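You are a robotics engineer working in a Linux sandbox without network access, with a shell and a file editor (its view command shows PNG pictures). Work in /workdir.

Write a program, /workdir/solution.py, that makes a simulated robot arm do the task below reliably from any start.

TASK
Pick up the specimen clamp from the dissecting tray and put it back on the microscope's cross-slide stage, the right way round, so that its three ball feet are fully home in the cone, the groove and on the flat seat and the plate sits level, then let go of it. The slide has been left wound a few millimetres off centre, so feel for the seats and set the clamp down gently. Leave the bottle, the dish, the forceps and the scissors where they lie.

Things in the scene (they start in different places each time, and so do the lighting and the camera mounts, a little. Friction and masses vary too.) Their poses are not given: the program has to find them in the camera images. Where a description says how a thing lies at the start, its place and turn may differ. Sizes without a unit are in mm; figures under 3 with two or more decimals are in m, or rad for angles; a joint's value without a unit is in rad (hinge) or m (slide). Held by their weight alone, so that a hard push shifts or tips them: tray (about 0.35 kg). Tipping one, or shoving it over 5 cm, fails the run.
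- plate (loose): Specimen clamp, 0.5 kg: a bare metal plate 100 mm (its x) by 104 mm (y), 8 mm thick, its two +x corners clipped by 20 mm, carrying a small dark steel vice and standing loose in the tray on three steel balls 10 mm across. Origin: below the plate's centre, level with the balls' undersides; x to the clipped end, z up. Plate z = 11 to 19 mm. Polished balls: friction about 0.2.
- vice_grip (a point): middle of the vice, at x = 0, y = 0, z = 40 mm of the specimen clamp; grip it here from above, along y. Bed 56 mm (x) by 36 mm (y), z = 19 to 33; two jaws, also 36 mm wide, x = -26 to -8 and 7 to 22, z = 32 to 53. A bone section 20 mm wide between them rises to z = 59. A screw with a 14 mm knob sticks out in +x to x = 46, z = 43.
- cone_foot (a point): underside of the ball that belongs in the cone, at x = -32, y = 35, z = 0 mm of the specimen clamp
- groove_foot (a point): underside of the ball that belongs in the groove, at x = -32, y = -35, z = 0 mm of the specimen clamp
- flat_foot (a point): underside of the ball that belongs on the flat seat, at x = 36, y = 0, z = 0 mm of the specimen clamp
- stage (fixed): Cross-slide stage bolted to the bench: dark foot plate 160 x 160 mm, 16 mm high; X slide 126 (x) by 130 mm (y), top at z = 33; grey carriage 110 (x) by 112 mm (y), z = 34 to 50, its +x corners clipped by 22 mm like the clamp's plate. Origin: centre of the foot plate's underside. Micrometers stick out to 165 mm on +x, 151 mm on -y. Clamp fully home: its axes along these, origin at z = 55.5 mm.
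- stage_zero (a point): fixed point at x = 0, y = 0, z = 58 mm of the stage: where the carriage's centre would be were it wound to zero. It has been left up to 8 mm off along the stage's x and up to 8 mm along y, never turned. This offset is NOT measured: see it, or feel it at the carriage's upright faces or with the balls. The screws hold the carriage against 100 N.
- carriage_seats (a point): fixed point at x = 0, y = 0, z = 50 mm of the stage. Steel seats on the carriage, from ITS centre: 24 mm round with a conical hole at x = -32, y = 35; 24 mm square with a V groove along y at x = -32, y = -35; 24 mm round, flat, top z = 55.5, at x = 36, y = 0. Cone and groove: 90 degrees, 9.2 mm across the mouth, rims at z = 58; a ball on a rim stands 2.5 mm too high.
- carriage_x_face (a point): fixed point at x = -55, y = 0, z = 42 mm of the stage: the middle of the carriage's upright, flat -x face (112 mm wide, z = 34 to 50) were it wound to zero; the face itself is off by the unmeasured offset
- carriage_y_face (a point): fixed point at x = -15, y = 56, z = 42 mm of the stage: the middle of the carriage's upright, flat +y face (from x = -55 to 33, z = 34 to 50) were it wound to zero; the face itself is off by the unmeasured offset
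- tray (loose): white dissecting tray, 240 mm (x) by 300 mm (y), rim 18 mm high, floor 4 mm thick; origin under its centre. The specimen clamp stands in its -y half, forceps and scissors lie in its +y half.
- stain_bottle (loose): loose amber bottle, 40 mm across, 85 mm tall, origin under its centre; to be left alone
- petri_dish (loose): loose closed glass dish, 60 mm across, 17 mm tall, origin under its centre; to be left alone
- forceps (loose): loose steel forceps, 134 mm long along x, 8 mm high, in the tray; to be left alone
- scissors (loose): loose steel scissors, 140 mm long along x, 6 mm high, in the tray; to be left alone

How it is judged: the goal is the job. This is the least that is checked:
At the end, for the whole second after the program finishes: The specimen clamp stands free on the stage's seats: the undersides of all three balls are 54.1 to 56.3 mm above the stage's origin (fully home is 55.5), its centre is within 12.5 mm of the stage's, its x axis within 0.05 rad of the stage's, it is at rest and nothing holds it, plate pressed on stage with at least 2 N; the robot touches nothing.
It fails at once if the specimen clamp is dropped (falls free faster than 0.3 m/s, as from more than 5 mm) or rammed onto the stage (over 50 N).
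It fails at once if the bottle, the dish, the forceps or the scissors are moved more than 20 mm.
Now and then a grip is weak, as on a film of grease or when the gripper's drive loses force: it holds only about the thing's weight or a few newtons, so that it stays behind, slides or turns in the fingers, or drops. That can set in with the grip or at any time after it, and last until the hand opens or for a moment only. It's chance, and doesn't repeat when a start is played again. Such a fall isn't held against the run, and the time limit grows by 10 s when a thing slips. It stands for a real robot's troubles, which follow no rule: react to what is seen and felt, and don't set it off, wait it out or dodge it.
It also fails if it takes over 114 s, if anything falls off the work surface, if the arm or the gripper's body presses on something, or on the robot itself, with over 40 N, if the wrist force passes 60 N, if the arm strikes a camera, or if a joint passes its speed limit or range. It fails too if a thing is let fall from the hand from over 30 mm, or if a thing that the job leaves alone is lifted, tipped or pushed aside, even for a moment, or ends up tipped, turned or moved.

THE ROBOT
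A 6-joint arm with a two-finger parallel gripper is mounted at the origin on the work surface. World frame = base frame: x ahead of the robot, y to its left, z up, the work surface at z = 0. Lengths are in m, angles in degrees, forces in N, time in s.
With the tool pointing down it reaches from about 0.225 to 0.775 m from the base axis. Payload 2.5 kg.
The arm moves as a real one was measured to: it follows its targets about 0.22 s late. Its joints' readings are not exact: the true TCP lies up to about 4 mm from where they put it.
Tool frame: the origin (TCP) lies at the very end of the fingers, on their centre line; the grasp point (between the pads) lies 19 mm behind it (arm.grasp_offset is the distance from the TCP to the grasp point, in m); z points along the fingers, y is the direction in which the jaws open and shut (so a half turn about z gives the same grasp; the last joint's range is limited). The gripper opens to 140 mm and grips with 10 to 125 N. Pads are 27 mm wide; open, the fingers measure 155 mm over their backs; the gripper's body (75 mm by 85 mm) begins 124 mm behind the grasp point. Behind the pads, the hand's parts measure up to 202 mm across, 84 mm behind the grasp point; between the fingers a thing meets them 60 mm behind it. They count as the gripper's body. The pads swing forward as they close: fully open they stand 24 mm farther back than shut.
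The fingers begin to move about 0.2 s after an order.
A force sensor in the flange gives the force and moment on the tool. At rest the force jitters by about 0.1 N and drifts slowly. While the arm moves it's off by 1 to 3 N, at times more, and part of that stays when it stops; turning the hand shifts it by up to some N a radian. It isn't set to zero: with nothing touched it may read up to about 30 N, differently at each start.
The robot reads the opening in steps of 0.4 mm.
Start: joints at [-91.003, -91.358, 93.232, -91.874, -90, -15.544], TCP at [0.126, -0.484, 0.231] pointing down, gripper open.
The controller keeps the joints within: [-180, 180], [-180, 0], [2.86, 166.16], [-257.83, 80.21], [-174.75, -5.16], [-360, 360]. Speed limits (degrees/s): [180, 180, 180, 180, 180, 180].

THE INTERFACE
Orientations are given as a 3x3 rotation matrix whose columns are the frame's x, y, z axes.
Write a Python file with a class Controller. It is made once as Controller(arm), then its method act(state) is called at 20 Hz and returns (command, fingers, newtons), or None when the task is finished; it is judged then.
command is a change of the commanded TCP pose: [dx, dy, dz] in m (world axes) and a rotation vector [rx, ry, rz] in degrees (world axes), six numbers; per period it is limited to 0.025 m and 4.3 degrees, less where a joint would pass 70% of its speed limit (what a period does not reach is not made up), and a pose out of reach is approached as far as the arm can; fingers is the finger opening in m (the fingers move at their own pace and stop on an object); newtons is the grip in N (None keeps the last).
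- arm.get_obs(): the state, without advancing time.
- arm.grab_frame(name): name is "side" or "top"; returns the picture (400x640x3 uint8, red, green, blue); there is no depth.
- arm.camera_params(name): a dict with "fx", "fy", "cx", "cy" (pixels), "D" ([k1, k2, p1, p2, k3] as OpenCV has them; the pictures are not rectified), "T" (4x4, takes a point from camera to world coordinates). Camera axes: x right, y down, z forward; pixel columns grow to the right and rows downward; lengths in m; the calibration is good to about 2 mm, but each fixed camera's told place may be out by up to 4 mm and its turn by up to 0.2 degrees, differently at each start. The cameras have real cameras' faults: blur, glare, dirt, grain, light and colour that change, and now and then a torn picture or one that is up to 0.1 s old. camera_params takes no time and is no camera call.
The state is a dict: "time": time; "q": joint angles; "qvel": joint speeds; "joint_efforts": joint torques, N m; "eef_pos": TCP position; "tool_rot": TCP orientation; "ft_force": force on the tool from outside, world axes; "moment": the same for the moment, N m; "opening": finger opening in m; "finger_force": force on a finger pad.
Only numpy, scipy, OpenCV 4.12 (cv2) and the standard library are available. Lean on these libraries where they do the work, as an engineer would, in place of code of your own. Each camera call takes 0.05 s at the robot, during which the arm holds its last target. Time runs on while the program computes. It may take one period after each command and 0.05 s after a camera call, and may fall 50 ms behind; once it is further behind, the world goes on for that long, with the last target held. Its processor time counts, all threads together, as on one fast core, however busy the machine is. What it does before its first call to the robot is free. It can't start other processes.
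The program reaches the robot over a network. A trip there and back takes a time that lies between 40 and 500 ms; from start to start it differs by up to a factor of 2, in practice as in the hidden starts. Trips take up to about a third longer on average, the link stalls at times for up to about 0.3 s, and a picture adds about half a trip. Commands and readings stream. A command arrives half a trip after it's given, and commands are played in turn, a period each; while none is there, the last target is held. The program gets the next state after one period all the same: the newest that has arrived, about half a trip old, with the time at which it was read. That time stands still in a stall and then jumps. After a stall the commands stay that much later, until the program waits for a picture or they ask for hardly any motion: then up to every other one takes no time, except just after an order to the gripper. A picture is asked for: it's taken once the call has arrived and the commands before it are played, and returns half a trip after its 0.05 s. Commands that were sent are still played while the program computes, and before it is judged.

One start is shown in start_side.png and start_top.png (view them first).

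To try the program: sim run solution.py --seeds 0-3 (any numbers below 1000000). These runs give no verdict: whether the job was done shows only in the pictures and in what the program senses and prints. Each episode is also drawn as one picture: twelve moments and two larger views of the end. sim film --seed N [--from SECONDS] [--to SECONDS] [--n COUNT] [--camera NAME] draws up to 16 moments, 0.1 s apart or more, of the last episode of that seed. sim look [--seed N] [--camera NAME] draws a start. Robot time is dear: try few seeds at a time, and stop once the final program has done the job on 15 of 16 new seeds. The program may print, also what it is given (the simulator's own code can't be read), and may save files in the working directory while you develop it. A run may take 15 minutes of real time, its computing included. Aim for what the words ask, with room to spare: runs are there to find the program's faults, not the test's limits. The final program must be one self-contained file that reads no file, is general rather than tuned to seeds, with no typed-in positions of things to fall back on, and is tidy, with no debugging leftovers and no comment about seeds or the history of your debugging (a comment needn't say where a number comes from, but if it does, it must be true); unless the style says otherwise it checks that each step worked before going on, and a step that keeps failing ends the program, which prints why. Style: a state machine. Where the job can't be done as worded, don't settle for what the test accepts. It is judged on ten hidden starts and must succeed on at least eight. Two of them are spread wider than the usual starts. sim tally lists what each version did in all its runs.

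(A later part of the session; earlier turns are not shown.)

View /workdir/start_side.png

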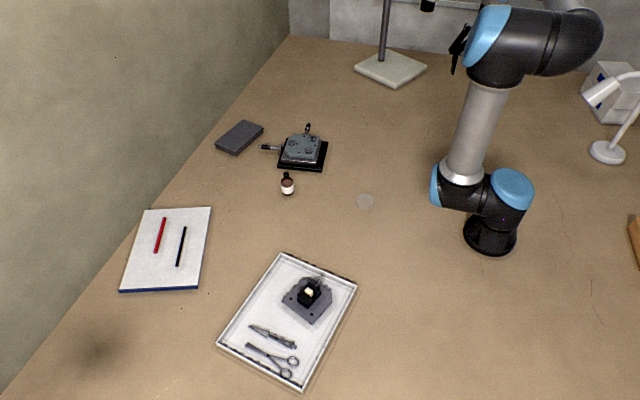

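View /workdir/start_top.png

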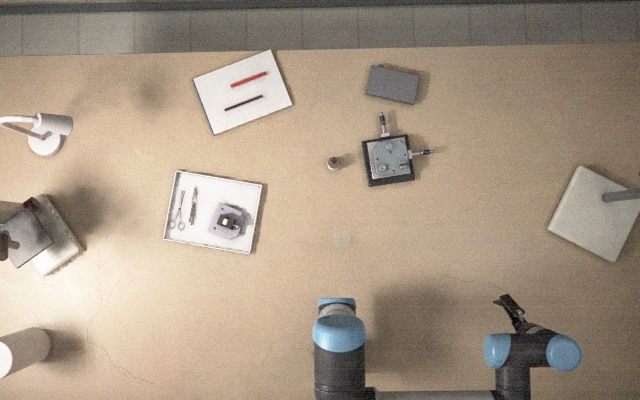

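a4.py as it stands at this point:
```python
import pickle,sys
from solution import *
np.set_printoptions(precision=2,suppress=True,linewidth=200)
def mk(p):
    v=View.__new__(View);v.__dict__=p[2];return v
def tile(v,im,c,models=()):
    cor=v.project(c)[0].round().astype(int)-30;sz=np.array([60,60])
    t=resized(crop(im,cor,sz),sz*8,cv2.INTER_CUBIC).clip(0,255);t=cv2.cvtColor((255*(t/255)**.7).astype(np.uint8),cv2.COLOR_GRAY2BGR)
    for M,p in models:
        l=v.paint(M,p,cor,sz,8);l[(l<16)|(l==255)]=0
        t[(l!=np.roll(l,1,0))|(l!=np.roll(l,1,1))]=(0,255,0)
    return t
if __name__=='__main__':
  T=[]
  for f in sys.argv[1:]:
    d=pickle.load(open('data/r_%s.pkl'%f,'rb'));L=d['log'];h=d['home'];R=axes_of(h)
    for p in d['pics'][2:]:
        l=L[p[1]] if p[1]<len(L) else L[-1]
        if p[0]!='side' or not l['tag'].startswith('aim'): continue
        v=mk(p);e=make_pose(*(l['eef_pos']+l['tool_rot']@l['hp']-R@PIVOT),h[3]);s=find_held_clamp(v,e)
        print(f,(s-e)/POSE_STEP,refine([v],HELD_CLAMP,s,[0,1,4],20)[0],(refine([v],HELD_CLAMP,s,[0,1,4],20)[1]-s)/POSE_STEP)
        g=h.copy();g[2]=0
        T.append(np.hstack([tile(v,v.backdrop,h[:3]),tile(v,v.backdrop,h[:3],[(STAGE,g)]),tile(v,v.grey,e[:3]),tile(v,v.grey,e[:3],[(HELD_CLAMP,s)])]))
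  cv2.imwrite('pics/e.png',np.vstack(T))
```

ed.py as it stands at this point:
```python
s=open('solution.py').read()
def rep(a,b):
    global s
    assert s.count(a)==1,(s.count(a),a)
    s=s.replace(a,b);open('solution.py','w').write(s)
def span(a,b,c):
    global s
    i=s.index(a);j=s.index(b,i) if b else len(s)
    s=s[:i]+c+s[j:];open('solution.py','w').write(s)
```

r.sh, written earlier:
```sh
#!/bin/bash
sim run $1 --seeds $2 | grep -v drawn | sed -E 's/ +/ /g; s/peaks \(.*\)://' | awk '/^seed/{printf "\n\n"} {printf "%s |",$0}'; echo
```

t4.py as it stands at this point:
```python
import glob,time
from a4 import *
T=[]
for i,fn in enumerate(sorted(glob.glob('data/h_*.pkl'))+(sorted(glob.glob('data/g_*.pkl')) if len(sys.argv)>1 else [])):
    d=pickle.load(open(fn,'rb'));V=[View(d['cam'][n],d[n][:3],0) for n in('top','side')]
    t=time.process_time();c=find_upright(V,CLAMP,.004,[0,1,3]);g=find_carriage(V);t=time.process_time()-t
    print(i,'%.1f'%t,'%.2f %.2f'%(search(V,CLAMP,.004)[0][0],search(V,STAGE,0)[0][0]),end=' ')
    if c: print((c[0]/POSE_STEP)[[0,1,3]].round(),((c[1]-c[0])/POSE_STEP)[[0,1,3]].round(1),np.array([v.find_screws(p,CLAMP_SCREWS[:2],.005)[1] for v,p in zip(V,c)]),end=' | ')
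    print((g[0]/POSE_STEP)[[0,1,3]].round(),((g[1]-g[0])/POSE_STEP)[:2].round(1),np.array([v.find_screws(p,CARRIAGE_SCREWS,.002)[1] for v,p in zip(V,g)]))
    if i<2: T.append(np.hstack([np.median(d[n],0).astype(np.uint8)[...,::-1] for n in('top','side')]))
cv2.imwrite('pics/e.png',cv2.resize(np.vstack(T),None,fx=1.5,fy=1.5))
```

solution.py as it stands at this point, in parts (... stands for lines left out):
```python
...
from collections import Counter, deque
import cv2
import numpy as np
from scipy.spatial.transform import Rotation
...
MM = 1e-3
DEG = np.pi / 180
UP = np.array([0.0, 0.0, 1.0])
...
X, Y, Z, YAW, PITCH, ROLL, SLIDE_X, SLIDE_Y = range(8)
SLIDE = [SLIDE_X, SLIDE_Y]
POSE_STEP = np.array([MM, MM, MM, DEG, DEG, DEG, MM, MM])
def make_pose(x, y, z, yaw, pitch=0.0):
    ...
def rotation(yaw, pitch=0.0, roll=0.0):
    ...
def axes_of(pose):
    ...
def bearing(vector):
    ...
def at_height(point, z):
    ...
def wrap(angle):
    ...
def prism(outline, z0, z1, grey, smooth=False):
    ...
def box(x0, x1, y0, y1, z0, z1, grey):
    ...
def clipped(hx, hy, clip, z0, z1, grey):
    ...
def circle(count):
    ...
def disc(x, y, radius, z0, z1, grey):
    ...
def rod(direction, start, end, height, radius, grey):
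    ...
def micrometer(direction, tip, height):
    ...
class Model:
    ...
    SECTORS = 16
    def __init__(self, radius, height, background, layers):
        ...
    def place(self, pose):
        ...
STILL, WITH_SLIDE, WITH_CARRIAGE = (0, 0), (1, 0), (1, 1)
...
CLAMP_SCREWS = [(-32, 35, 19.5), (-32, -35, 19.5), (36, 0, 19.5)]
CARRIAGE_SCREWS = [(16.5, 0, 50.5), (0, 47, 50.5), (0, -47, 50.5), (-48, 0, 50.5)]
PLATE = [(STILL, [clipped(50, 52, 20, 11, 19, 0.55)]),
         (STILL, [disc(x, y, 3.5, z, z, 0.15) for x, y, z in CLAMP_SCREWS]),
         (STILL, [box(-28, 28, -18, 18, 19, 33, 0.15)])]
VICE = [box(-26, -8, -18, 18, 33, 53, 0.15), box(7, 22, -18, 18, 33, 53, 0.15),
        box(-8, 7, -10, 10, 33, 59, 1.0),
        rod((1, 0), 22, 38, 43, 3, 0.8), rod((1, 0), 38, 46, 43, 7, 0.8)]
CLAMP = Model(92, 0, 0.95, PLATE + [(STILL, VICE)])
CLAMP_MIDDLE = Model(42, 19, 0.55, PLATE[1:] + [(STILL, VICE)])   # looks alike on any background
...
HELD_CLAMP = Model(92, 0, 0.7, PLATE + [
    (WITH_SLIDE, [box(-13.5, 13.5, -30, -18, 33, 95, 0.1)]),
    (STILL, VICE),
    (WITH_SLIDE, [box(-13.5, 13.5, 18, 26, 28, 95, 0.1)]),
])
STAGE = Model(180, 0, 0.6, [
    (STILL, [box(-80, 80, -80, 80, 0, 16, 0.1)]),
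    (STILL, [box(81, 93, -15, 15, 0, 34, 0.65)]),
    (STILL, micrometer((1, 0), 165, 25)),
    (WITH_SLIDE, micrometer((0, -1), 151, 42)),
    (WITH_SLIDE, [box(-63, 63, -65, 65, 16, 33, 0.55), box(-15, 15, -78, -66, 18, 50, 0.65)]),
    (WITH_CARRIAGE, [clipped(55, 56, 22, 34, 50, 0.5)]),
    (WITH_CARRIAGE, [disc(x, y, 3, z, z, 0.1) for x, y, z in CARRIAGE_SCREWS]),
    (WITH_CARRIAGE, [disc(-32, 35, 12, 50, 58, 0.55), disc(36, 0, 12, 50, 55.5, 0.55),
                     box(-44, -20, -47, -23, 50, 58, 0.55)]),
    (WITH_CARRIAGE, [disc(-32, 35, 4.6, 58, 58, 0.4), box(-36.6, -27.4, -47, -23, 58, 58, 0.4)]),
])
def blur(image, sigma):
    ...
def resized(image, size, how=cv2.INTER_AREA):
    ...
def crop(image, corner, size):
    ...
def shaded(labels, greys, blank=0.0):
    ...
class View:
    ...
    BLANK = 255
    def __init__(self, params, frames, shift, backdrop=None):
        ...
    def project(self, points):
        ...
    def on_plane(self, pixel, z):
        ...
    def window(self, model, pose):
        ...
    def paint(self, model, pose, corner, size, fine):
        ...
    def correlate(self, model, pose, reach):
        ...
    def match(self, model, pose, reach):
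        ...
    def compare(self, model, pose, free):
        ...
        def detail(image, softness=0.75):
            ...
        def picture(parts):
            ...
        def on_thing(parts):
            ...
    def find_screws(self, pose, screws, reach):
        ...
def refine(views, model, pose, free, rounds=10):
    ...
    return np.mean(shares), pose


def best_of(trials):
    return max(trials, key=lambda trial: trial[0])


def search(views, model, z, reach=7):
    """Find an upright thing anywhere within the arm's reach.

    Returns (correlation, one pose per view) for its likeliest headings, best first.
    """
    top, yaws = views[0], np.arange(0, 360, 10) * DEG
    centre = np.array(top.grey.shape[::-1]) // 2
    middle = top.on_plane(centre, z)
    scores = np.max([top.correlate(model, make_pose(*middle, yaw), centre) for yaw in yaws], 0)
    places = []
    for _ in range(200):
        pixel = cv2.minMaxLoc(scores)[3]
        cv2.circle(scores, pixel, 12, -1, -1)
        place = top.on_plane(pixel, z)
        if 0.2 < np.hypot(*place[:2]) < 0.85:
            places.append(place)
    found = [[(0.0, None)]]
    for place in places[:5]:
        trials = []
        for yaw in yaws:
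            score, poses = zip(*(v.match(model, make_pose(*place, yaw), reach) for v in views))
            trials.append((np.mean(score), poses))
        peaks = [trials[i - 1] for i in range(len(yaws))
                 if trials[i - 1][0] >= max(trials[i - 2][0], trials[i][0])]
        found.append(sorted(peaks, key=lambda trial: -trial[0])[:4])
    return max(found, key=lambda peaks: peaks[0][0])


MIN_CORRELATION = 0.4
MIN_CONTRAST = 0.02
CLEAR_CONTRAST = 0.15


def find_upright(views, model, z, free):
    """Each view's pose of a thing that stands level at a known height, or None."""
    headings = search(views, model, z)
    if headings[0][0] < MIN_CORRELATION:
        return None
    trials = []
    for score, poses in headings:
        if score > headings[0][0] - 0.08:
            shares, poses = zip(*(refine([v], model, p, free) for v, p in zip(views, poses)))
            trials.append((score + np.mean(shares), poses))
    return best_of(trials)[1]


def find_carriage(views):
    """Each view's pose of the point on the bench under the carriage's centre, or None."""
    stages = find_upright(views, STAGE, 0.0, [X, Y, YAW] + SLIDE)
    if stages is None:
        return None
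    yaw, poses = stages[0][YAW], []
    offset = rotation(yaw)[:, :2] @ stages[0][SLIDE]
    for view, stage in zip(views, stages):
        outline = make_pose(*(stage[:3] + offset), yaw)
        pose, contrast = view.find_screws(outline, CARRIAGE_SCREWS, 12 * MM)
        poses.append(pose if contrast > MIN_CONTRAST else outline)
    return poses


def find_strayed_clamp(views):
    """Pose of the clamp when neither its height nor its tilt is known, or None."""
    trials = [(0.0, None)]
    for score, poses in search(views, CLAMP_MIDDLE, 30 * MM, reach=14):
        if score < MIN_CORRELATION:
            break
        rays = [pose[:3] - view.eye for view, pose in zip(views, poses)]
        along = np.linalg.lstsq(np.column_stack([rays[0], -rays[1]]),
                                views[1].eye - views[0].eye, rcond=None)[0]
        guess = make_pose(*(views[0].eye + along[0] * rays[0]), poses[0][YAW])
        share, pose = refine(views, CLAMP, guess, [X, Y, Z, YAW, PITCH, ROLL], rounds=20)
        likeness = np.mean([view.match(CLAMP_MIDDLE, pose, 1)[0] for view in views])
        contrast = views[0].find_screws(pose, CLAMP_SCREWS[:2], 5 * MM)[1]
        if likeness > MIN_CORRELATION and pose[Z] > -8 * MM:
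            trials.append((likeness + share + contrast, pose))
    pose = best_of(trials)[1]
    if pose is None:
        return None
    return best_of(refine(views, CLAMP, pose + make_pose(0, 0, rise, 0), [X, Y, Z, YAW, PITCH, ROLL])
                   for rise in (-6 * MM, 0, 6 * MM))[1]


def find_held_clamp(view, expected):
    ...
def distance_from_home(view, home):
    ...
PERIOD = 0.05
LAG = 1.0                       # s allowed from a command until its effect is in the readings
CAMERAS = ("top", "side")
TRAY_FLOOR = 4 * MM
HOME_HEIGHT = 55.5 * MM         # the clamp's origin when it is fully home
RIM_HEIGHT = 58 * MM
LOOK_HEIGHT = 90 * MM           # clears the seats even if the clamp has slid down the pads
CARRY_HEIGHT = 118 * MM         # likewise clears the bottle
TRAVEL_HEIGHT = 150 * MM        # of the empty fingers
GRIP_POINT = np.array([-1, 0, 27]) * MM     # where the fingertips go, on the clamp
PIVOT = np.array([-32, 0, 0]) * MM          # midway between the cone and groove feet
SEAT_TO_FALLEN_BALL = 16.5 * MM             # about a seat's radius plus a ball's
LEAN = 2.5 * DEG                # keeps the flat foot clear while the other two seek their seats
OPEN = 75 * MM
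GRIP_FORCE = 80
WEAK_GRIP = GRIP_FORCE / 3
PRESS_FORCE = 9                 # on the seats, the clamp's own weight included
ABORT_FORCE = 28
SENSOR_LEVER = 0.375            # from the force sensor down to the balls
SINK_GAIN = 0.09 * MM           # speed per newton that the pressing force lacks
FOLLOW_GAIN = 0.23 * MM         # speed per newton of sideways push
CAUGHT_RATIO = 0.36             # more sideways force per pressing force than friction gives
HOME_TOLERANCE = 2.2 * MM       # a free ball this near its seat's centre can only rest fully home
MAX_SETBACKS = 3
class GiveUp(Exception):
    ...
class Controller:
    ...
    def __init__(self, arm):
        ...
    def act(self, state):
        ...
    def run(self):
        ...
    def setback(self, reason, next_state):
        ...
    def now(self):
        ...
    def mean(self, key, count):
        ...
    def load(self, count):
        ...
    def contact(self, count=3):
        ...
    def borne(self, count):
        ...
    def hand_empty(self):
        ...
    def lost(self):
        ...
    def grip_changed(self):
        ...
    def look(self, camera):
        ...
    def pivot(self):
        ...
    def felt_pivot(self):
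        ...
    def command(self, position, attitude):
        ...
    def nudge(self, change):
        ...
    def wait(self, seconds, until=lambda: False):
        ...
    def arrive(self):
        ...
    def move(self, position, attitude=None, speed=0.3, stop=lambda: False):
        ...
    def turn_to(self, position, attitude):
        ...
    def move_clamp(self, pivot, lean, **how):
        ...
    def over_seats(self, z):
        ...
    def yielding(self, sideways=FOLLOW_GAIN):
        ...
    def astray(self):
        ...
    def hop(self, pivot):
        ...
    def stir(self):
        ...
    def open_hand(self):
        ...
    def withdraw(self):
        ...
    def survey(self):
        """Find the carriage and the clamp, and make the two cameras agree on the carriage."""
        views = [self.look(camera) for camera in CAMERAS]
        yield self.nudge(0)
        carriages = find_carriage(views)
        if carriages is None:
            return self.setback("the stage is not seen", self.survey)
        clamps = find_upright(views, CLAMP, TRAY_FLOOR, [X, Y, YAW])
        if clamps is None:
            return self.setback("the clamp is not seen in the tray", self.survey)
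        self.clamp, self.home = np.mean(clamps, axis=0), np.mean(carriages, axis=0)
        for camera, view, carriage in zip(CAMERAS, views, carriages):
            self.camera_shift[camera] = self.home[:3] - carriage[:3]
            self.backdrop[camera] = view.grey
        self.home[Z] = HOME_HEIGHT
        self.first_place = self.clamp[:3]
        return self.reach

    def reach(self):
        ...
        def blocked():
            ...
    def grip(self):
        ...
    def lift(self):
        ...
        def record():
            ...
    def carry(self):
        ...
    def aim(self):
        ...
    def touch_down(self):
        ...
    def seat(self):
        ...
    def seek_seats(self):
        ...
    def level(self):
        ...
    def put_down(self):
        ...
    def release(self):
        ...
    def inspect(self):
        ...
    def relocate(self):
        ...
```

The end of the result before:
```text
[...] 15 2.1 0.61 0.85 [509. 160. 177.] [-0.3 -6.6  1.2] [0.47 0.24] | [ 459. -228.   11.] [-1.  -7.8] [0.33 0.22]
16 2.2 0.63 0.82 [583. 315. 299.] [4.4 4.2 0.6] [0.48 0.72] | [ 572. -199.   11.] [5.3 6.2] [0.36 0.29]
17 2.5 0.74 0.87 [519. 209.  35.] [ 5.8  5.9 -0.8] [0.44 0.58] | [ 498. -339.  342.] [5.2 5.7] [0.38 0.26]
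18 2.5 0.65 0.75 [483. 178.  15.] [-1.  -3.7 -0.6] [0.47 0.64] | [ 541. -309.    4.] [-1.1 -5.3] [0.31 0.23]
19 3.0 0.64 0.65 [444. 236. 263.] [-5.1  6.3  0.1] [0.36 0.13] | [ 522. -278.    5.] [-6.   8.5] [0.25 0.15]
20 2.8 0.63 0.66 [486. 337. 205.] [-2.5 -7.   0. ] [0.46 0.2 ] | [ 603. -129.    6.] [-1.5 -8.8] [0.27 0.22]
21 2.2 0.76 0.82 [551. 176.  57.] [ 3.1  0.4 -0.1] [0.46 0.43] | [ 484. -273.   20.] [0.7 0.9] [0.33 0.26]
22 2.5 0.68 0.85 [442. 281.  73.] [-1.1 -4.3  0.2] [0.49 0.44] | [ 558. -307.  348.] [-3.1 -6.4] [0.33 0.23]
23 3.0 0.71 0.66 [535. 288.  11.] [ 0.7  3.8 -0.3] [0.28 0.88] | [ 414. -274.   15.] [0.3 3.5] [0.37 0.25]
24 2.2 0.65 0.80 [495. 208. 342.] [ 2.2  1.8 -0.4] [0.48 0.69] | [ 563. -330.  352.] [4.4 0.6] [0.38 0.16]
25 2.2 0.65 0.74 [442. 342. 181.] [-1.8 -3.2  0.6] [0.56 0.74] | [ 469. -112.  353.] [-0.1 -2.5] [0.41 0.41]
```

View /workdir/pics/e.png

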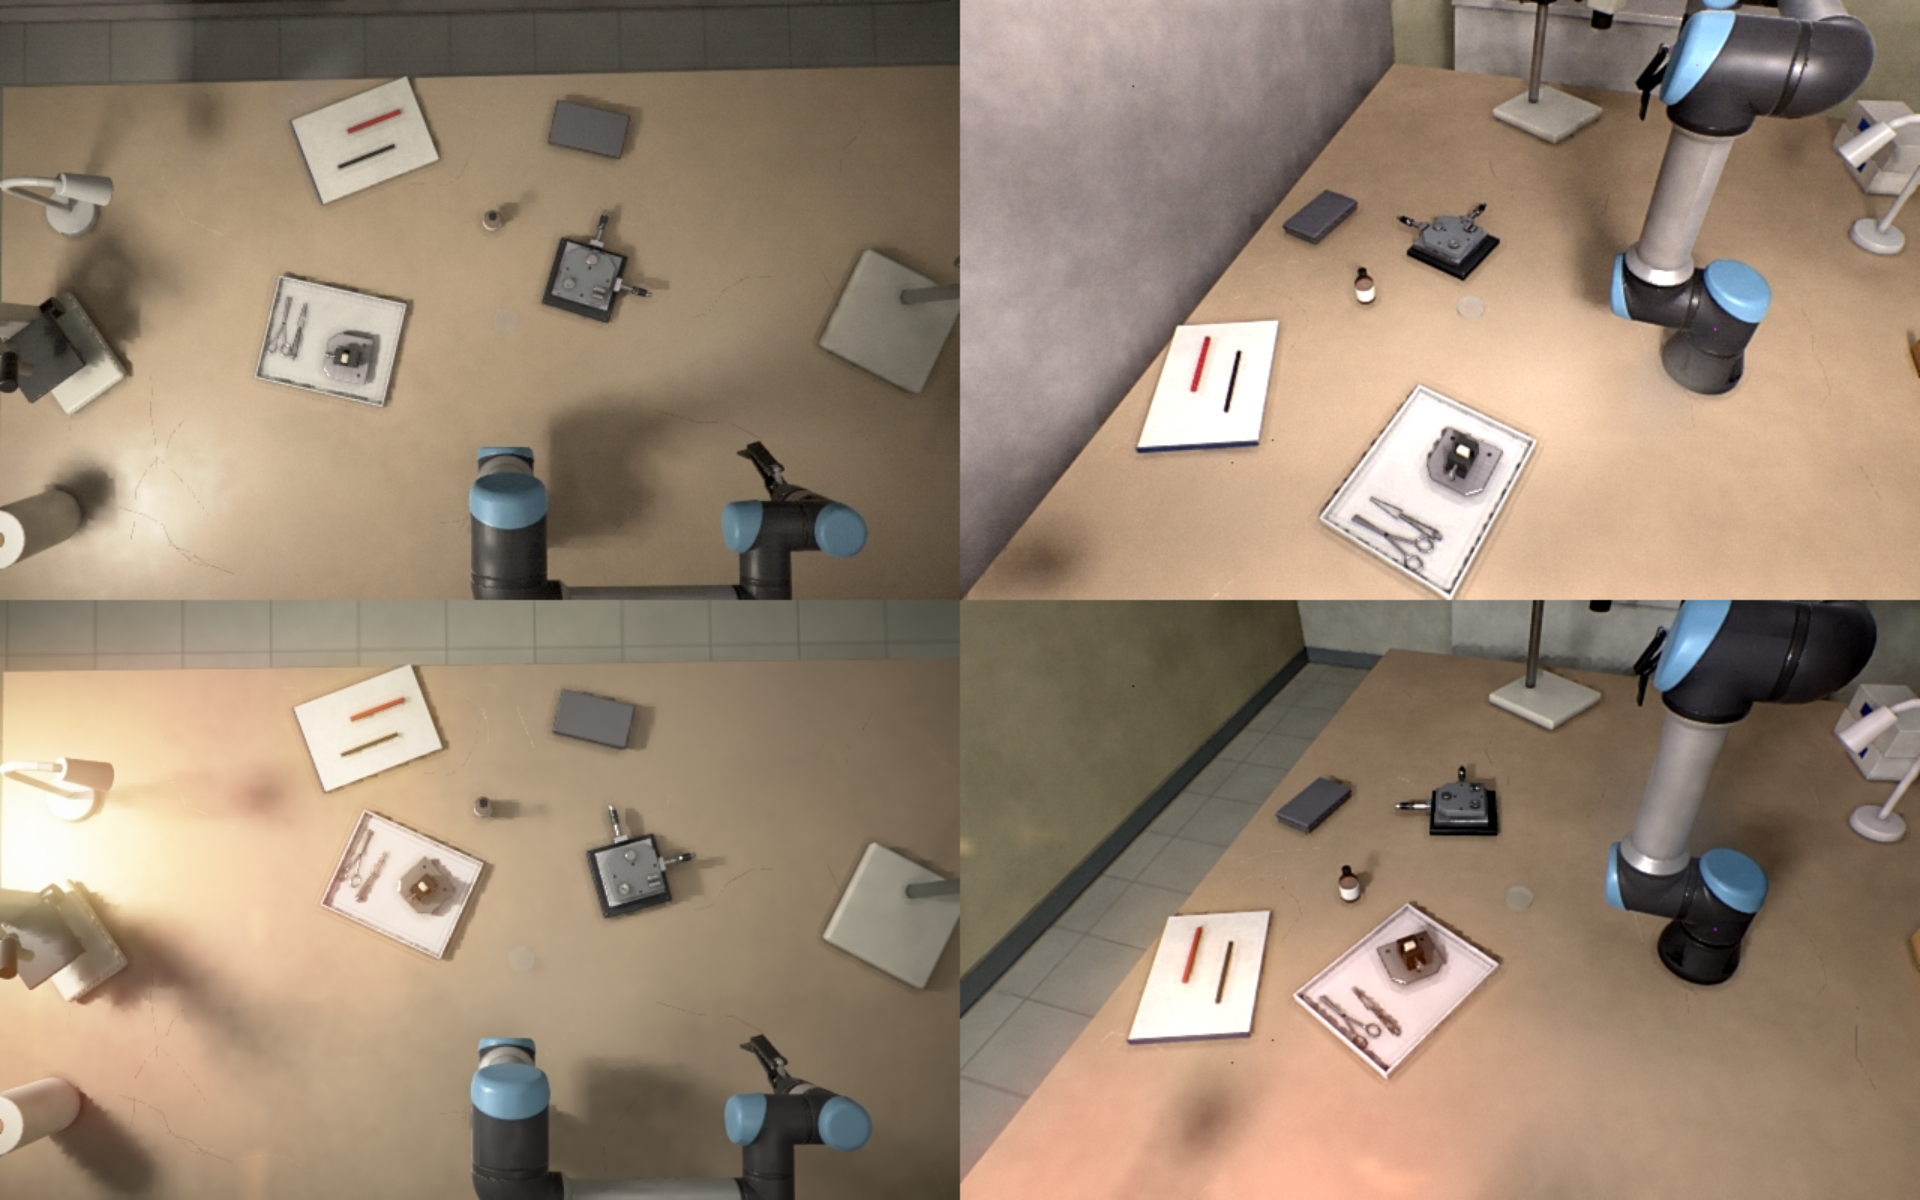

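```bash
cd /workdir; cat > t5.py <<'E'
import glob
from a4 import *
def rank(top,model,z,true):
    centre=np.array([320,200]);m=top.on_plane(centre,z)
    S=np.max([top.correlate(model,make_pose(*m,y),centre) for y in np.arange(0,360,10)*DEG],0);k=0
    for _ in range(200):
        _,b,_,px=cv2.minMaxLoc(S);cv2.circle(S,px,12,-1,-1);p=top.on_plane(px,z)
        if np.linalg.norm(p[:2]-true[:2])<.025: return k,round(b,2)
        k+=int(.2<np.hypot(*p[:2])<.85)
F=sorted(glob.glob('data/h_*.pkl'))+sorted(glob.glob('data/g_*.pkl'));T=[]
for i,fn in enumerate(F):
    d=pickle.load(open(fn,'rb'));V=[View(d['cam'][n],d[n][:3],0) for n in('top','side')]
    c=find_upright(V,CLAMP,.004,[0,1,3]);g=find_carriage(V)
    print(i,rank(V[0],CLAMP,.004,c[0]),rank(V[0],CLAMP_MIDDLE,.004,c[0]),rank(V[0],STAGE,0,g[0]),end=' ')
    p=g[0].copy();p[:2]+=(c[1]-c[0])[:2];q,k=V[1].find_screws(p,CARRIAGE_SCREWS,.008);print((q-p)[:2]*1e3,(q-g[1])[:2]*1e3,'%.2f'%k)
    if i in(1,9,13): T.append(np.hstack([tile(v,v.grey,p[:3]+[0,0,.04],m) for v,p in zip(V,(g[0],q)) for m in([],[(STAGE,p)])]))
cv2.imwrite('pics/e.png',np.vstack(T))
E
OPENBLAS_NUM_THREADS=1 python3 t5.py
```

View /workdir/pics/e.png

```text
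0 (3, 0.35) (0, 0.6) (0, 0.75) [-0.48  1.74] [0.11 0.03] 0.24
1 (0, 0.52) (0, 0.75) (0, 0.67) [0.73 0.18] [-0.15 -0.02] 0.22
2 (0, 0.5) (0, 0.66) (0, 0.79) [-0.26  3.39] [-0.07  0.19] 0.36
3 (0, 0.58) (0, 0.71) (0, 0.7) [-2.21  1.48] [-0.13  0.05] 0.23
4 (0, 0.43) (0, 0.66) (0, 0.65) [-4.02 -0.22] [-0.13  0.17] 0.38
5 (0, 0.54) (0, 0.73) (0, 0.75) [0. 0.] [-0.03  0.05] 0.38
6 (0, 0.64) (0, 0.79) (0, 0.74) [-0.29  0.74] [-0.02  0.02] 0.27
7 (4, 0.32) (0, 0.53) (0, 0.78) [-0.94  1.71] [-0.11 -0.11] 0.43
8 (0, 0.63) (0, 0.79) (0, 0.69) [-2.76 -1.92] [-0.21  0.02] 0.29
9 (0, 0.6) (0, 0.77) (0, 0.82) [-1.04  4.58] [0.04 0.04] 0.09
10 (0, 0.56) (0, 0.67) (0, 0.75) [ 0.53 -0.98] [-0.03  0.1 ] 0.35
11 (1, 0.41) (0, 0.74) (0, 0.69) [ 1.18 -2.16] [-0.11  0.06] 0.19
12 (0, 0.67) (0, 0.86) (0, 0.87) [ 0.16 -3.25] [ 0.06 -0.11] 0.29
13 (0, 0.58) (0, 0.76) (0, 0.68) [ 0.35 -0.97] [-0.74 14.36] 0.27
14 (0, 0.64) (0, 0.77) (0, 0.82) [1.47 2.84] [ 0.13 -0.18] 0.17
15 (0, 0.54) (0, 0.84) (0, 0.86) [-0.79 -1.17] [-0.1   0.06] 0.22
16 (1, 0.43) (0, 0.64) (0, 0.86) [0.85 2.2 ] [-0.04  0.2 ] 0.29
17 (0, 0.61) (0, 0.78) (0, 0.85) [-0.63 -0.32] [ 0.05 -0.06] 0.26
18 (0, 0.54) (0, 0.8) (0, 0.75) [-0.15 -1.51] [-0.06  0.06] 0.23
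19 (0, 0.54) (0, 0.75) (0, 0.66) [-0.98  2.42] [-0.07  0.17] 0.15
20 (0, 0.46) (0, 0.64) (0, 0.72) [ 0.97 -1.91] [ 0.02 -0.07] 0.22
21 (0, 0.64) (0, 0.84) (0, 0.79) [-2.54  0.42] [-0.18 -0.12] 0.26
22 (0, 0.51) (0, 0.74) (0, 0.85) [-1.93 -1.9 ] [0.04 0.22] 0.23
23 (0, 0.53) (0, 0.75) (0, 0.65) [-0.42 -0.37] [-0.08 -0.03] 0.26
24 (0, 0.54) (0, 0.75) (0, 0.82) [ 2.34 -1.32] [ 0.1  -0.12] 0.16
25 (0, 0.46) (0, 0.7) (0, 0.79) [1.58 0.55] [-0.06 -0.17] 0.41
26 (0, 0.6) (0, 0.76) (0, 0.64) [-0.82 -2.08] [-0.22 -0.02] 0.47
27 (0, 0.49) (0, 0.65) (0, 0.81) [-2.35  5.34] [ 0.02 -0.11] 0.35
28 (0, 0.73) (0, 0.83) (0, 0.74) [1.17 0.44] [-0.13 -0.15] 0.38
29 (0, 0.48) (0, 0.75) (0, 0.77) [ 0.07 -1.03] [-0.11 -0.04] 0.15
30 (0, 0.52) (0, 0.71) (0, 0.75) [1.86 5.18] [-0.05 -0.01] 0.35
31 (0, 0.69) (0, 0.82) (0, 0.84) [0.05 0.25] [0.19 0.02] 0.40
32 (0, 0.62) (0, 0.79) (0, 0.83) [0.53 0.17] [0.05 0.14] 0.18
33 (0, 0.6) (0, 0.83) (0, 0.76) [-1.44 -2.04] [-0.05 -0.01] 0.46
34 (0, 0.59) (0, 0.8) (0, 0.84) [1.1 4.8] [0.09 0.1 ] 0.25
35 (0, 0.52) (0, 0.81) (0, 0.78) [ 0.06 -2.79] [0.02 0.05] 0.37
36 (0, 0.69) (0, 0.75) (0, 0.74) [1.22 1.75] [-0.05 -0.03] 0.21
37 (0, 0.68) (0, 0.8) (0, 0.75) [-0.08 -0.24] [ 0.02 -0.04] 0.22
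```

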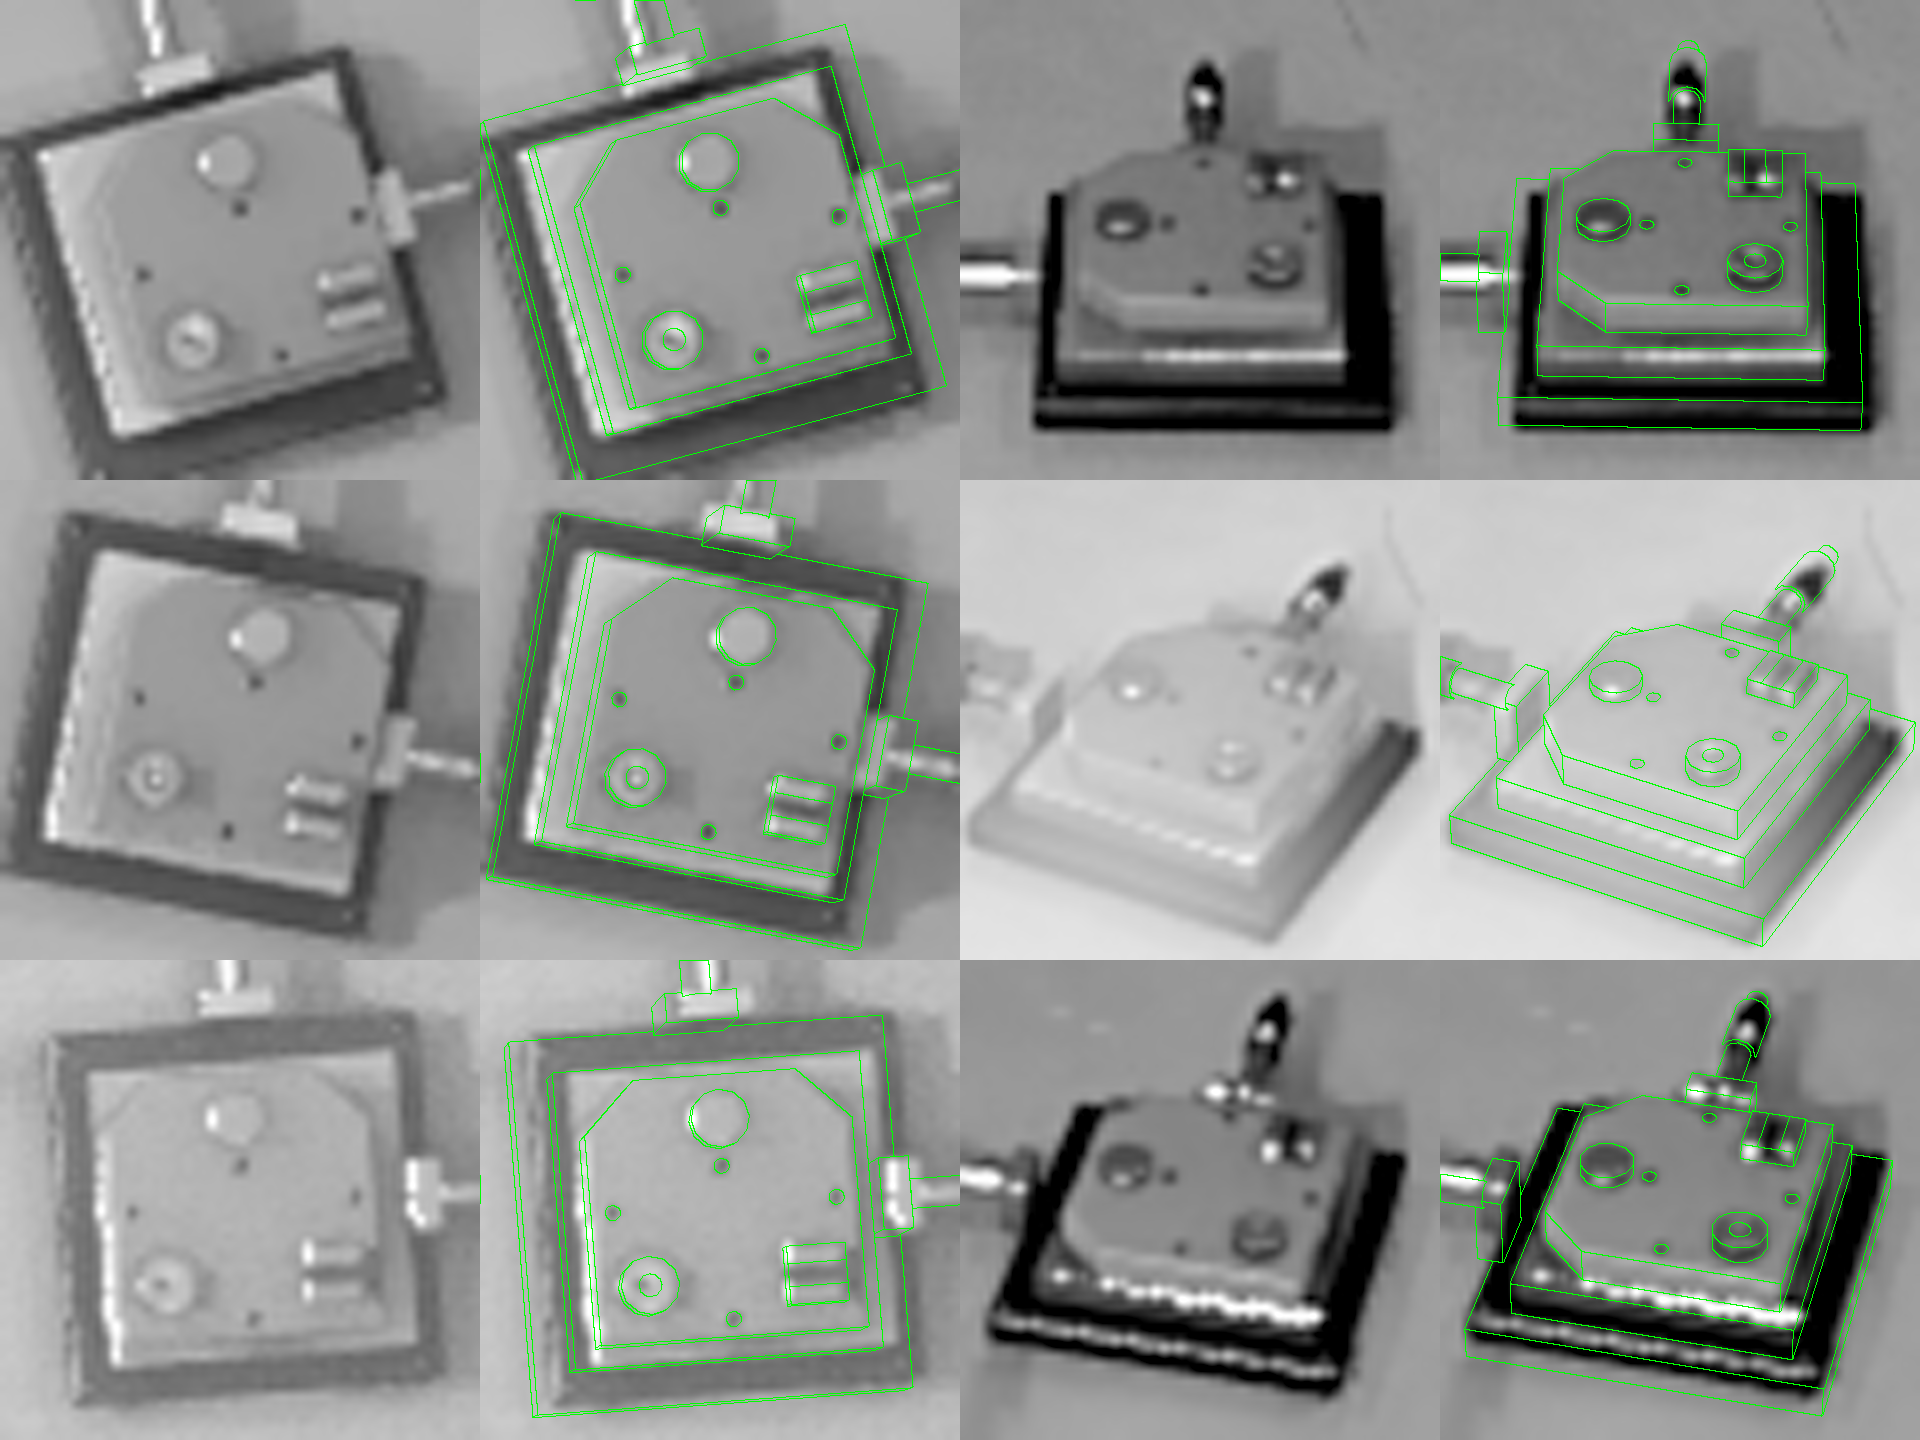

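```bash
cd /workdir; python3 - <<'E'
from ed import *
rep('''def search(views, model, z, reach=7):
    """Find an upright thing anywhere within the arm's reach.
''','''def search(views, model, landmark, z, reach=7):
    """Find an upright thing within the arm's reach, trying where the top view shows its landmark.
''')
rep("top.correlate(model,","top.correlate(landmark,")
rep("def find_upright(views, model, z, free)","def find_upright(views, model, landmark, z, free)")
rep("search(views, model, z)","search(views, model, landmark, z)")
rep("search(views, CLAMP_MIDDLE, 30","search(views, CLAMP_MIDDLE, CLAMP_MIDDLE, 30")
span("def find_carriage","def find_strayed",'''def find_carriage(views, disagreement):
    """Each view's pose of the point on the bench under the carriage's centre, or None.

    `disagreement` is roughly how far the side view places things from where the top view does.
    """
    stages = find_upright(views, STAGE, STAGE, 0.0, [X, Y, YAW] + SLIDE)
    if stages is None:
        return None
    stage = stages[0]

    def pin_down(view, place):
        guess = make_pose(*place, stage[YAW])
        pose, contrast = view.find_screws(guess, CARRIAGE_SCREWS, 10 * MM)
        return pose if contrast > MIN_CONTRAST else guess

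    from_top = pin_down(views[0], stage[:3] + axes_of(stage)[:, :2] @ stage[SLIDE])
    return from_top, pin_down(views[1], from_top[:3] + disagreement)


''')
span("        carriages = find_carriage(views)","        self.clamp, self.home = np","""        clamps = find_upright(views, CLAMP, CLAMP_MIDDLE, TRAY_FLOOR, [X, Y, YAW])
        if clamps is None:
            return self.setback("the clamp is not seen in the tray", self.survey)
        carriages = find_carriage(views, (clamps[1] - clamps[0])[:3])
        if carriages is None:
            return self.setback("the stage is not seen", self.survey)
""")
E
sed -i 's/find_upright(V,CLAMP,/find_upright(V,CLAMP,CLAMP_MIDDLE,/; s/find_carriage(V)/find_carriage(V,(c[1]-c[0])[:3])/; s/search(V,CLAMP,/search(V,CLAMP,CLAMP_MIDDLE,/; s/search(V,STAGE,/search(V,STAGE,STAGE,/' t4.py; OPENBLAS_NUM_THREADS=1 python3 t4.py all
cat solution.py devtail.py > dev.py; ./r.sh dev.py 103-103; python3 a4.py $(ls -t data/r_* | head -1 | grep -o '[0-9]\+')
```

View /workdir/pics/e.png

```text
0 2.3 0.59 0.77 [392. 338.  77.] [2.7 7.7 1.9] [0.35 0.77] | [ 567. -209.  342.] [2.2 9.4] [0.4  0.24]
1 2.9 0.68 0.68 [528. 183. 131.] [-3.9 -4.9  0.2] [0.31 0.5 ] | [ 557. -290.   14.] [-3.2 -4.7] [0.34 0.22]
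2 2.3 0.66 0.72 [568. 276. 152.] [2.5 9.1 0.4] [0.5  0.23] | [ 483. -127.  347.] [ 2.2 12.4] [0.29 0.36]
3 2.0 0.71 0.73 [554. 199. 259.] [ 0.1  3.8 -0.5] [0.32 0.78] | [ 400. -347.    7.] [-2.1  5.3] [0.41 0.23]
4 3.2 0.62 0.66 [519. 384.  44.] [ 1.1 -6.8  0.2] [0.44 0.75] | [ 460. -105.   -4.] [-2.9 -7. ] [0.34 0.38]
5 2.6 0.72 0.75 [496. 189. 335.] [ 2.1  1.8 -0.2] [0.55 0.91] | [ 502. -203.    4.] [2.1 1.8] [0.37 0.38]
6 2.4 0.55 0.78 [523. 251. 306.] [6. 6. 0.] [0.41 0.23] | [ 453. -286.    3.] [5.7 6.7] [0.31 0.27]
7 2.5 0.57 0.77 [632. 245. 332.] [-4.3  4.2 -0.6] [0.11 0.58] | [ 541. -101.  349.] [-5.2  5.9] [0.39 0.43]
8 2.5 0.75 0.70 [547. 195. 256.] [ 0.1 -3.1  0.5] [0.42 0.57] | [ 610. -146.  353.] [-2.7 -5.1] [0.32 0.29]
9 2.4 0.70 0.74 [565. 262. 216.] [-1.2 -0.3  1.1] [0.31 0.97] | [ 595. -343.  348.] [-2.3  4.3] [0.35 0.09]
10 2.5 0.64 0.69 [562. 357. 200.] [5.4 1.1 1. ] [0.2  0.24] | [ 505. -110.    2.] [5.9 0.1] [0.33 0.35]
11 2.5 0.65 0.71 [413. 245. 138.] [ 1.7  8.9 -0.8] [0.47 0.57] | [ 589. -300.    5.] [2.9 6.8] [0.38 0.19]
12 2.5 0.68 0.80 [490. 282. 190.] [ 0.6  4.9 -0.4] [0.55 0.55] | [ 474. -166.  340.] [0.8 1.6] [0.3  0.29]
13 3.3 0.69 0.63 [497. 264. 342.] [ 3.4  1.6 -0.5] [0.22 0.29] | [ 608. -239.    6.] [3.8 0.4] [0.23 0.27]
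14 2.7 0.71 0.83 [514. 212.  93.] [-3.2  5.5 -0. ] [0.37 0.92] | [ 412. -347.   11.] [-1.7  8.3] [0.36 0.17]
15 2.2 0.61 0.85 [509. 160. 177.] [-0.3 -6.7  0.9] [0.47 0.25] | [ 459. -228.   11.] [-0.9 -7.8] [0.33 0.22]
16 2.3 0.63 0.82 [583. 315. 299.] [4.4 4.2 0.6] [0.48 0.72] | [ 572. -199.   11.] [5.3 6.4] [0.36 0.29]
17 2.6 0.74 0.87 [519. 209.  35.] [ 5.8  5.9 -0.8] [0.44 0.58] | [ 498. -339.  342.] [5.2 5.6] [0.38 0.26]
18 2.5 0.65 0.75 [483. 178.  15.] [-1.  -3.7 -0.6] [0.47 0.64] | [ 541. -309.    4.] [-1.1 -5.2] [0.31 0.23]
19 3.1 0.64 0.65 [444. 236. 263.] [-5.1  6.3  0.1] [0.36 0.13] | [ 522. -278.    5.] [-6.1  8.7] [0.25 0.15]
20 2.9 0.63 0.66 [486. 337. 205.] [-2.5 -7.   0.1] [0.46 0.2 ] | [ 603. -129.    6.] [-1.5 -8.9] [0.27 0.22]
21 2.2 0.76 0.82 [551. 176.  57.] [ 3.1  0.4 -0.1] [0.46 0.43] | [ 484. -273.   20.] [0.5 0.8] [0.33 0.26]
22 2.3 0.68 0.85 [442. 281.  73.] [-1.1 -4.1 -0.1] [0.49 0.45] | [ 558. -307.  348.] [-3.1 -6.2] [0.33 0.23]
23 3.1 0.71 0.66 [535. 288.  11.] [ 0.7  3.8 -0.3] [0.28 0.88] | [ 414. -274.   15.] [0.2 3.4] [0.37 0.26]
24 2.3 0.65 0.80 [495. 208. 342.] [ 2.2  1.8 -0.4] [0.48 0.69] | [ 563. -330.  352.] [4.4 0.7] [0.38 0.16]
25 2.4 0.65 0.74 [442. 342. 181.] [-1.8 -3.2  0.6] [0.56 0.74] | [ 469. -112.  353.] [-0.2 -2.6] [0.41 0.41]
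26 2.9 0.73 0.62 [651. 120. 300.] [-0.3  2.5  0.7] [0.34 0.88] | [ 567. -160.    5.] [-0.9  0.5] [0.32 0.47]
27 2.7 0.66 0.81 [504. 209. 196.] [-5.3 -2.   1.8] [0.05 0.3 ] | [ 641. -128.  340.] [-7.7  3.4] [0.43 0.35]
28 2.3 0.78 0.77 [561. 185.  14.] [-1.2  5.1 -1.7] [0.42 0.71] | [ 535. -146.  344.] [-0.   5.5] [0.39 0.38]
29 2.2 0.59 0.76 [524. 235. 173.] [ 1.5 -6.7 -0.3] [0.35 0.27] | [554. -93.  18.] [ 1.5 -7.7] [0.2  0.15]
30 2.4 0.67 0.75 [498. 304. 327.] [1.7 2.7 0.3] [0.34 0.58] | [ 603. -228.  343.] [3.5 7.9] [0.38 0.35]
31 2.3 0.74 0.82 [509. 176. 197.] [1.5 2.9 0.7] [0.4  0.12] | [479. -93. 349.] [1.5 3.1] [0.35 0.4 ]
32 2.4 0.71 0.74 [469. 142. 111.] [1.2 0.1 0.2] [0.36 0.83] | [ 499. -280.  351.] [1.8 0.2] [0.3  0.18]
33 2.3 0.71 0.77 [467. 222. 197.] [2.7 4.8 0.4] [0.51 0.46] | [ 623. -132.    2.] [1.2 2.8] [0.34 0.46]
34 2.2 0.68 0.85 [470. 168.  26.] [-5.1  6.6 -0. ] [0.4  0.44] | [ 536. -199.   11.] [-4.  11.4] [0.29 0.25]
35 2.4 0.70 0.76 [575. 317. 302.] [-2.6 -0.8  1. ] [0.4  0.71] | [ 626. -131.   12.] [-2.5 -3.6] [0.31 0.37]
36 2.7 0.76 0.73 [484. 184. 267.] [-2.   6.   0.7] [0.45 0.51] | [ 504. -277.  346.] [-0.8  7.8] [0.27 0.21]
37 2.2 0.74 0.78 [483. 129. 271.] [8.7 0.3 0.4] [0.32 0.47] | [ 371. -285.  341.] [8.6 0.1] [0.25 0.22]


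seed 103: ran (119.59 s, 7.23 s of it while the program computed) |  {'wrist_N': 10.5, 'joint_speed': 0.27} | printed: | 0.0 s survey | 2.8 s reach | 13.2 s grip | 14.2 s lift | 16.0 s carry | 20.8 s aim | held [-2.5 -1.3 0. ] | 25.7 s touch_down | 28.1 s seat | stir 0.18 [0.05 0.08] at [1.9 0.7 0.1] w 6.0 | 40.4 s seek_seats | 43.6 s seat | stir 0.14 [ 0.11 -0.01] at [ 2.6 -1.7 -1.1] w 6.0 | 52.2 s seek_seats | the seats are not felt | 61.9 s put_down | 61.9 s release | 64.7 s inspect | the clamp is not seen to be home | 66.4 s relocate | 69.3 s reach | 76.6 s grip | 77.6 s lift | 79.5 s carry | 80.8 s aim | held [-4.2 18.4 0. ] | 84.2 s touch_down | 89.7 s seat | stir 0.15 [ 0.01 -0.01] at [0. 0.4 3.1] w 6.3 | 94.9 s seek_seats | 98.0 s seat | data/r_399424.pkl | stir 0.62 [ 0.03 -0.09] at [-1.4 -4.4 0.9] w 6.3 | 107.0 s level | 113.6 s release | 116.4 s inspect | the balls are seen within 0.5 mm of their seats' centres | Done: the clamp is home on its seats. | data/r_399424.pkl |1 run |
399424 [-2.53 -1.27  0.    0.    0.    0.    2.27  0.  ] 0.7284481650305121 [-0.29 -0.06  0.    0.    0.61  0.    0.    0.  ]
399424 [-4.19 18.35  0.    0.    0.    0.    0.39  0.  ] 0.740596773058914 [ 1.36  0.23  0.    0.   -2.3   0.    0.    0.  ]
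```

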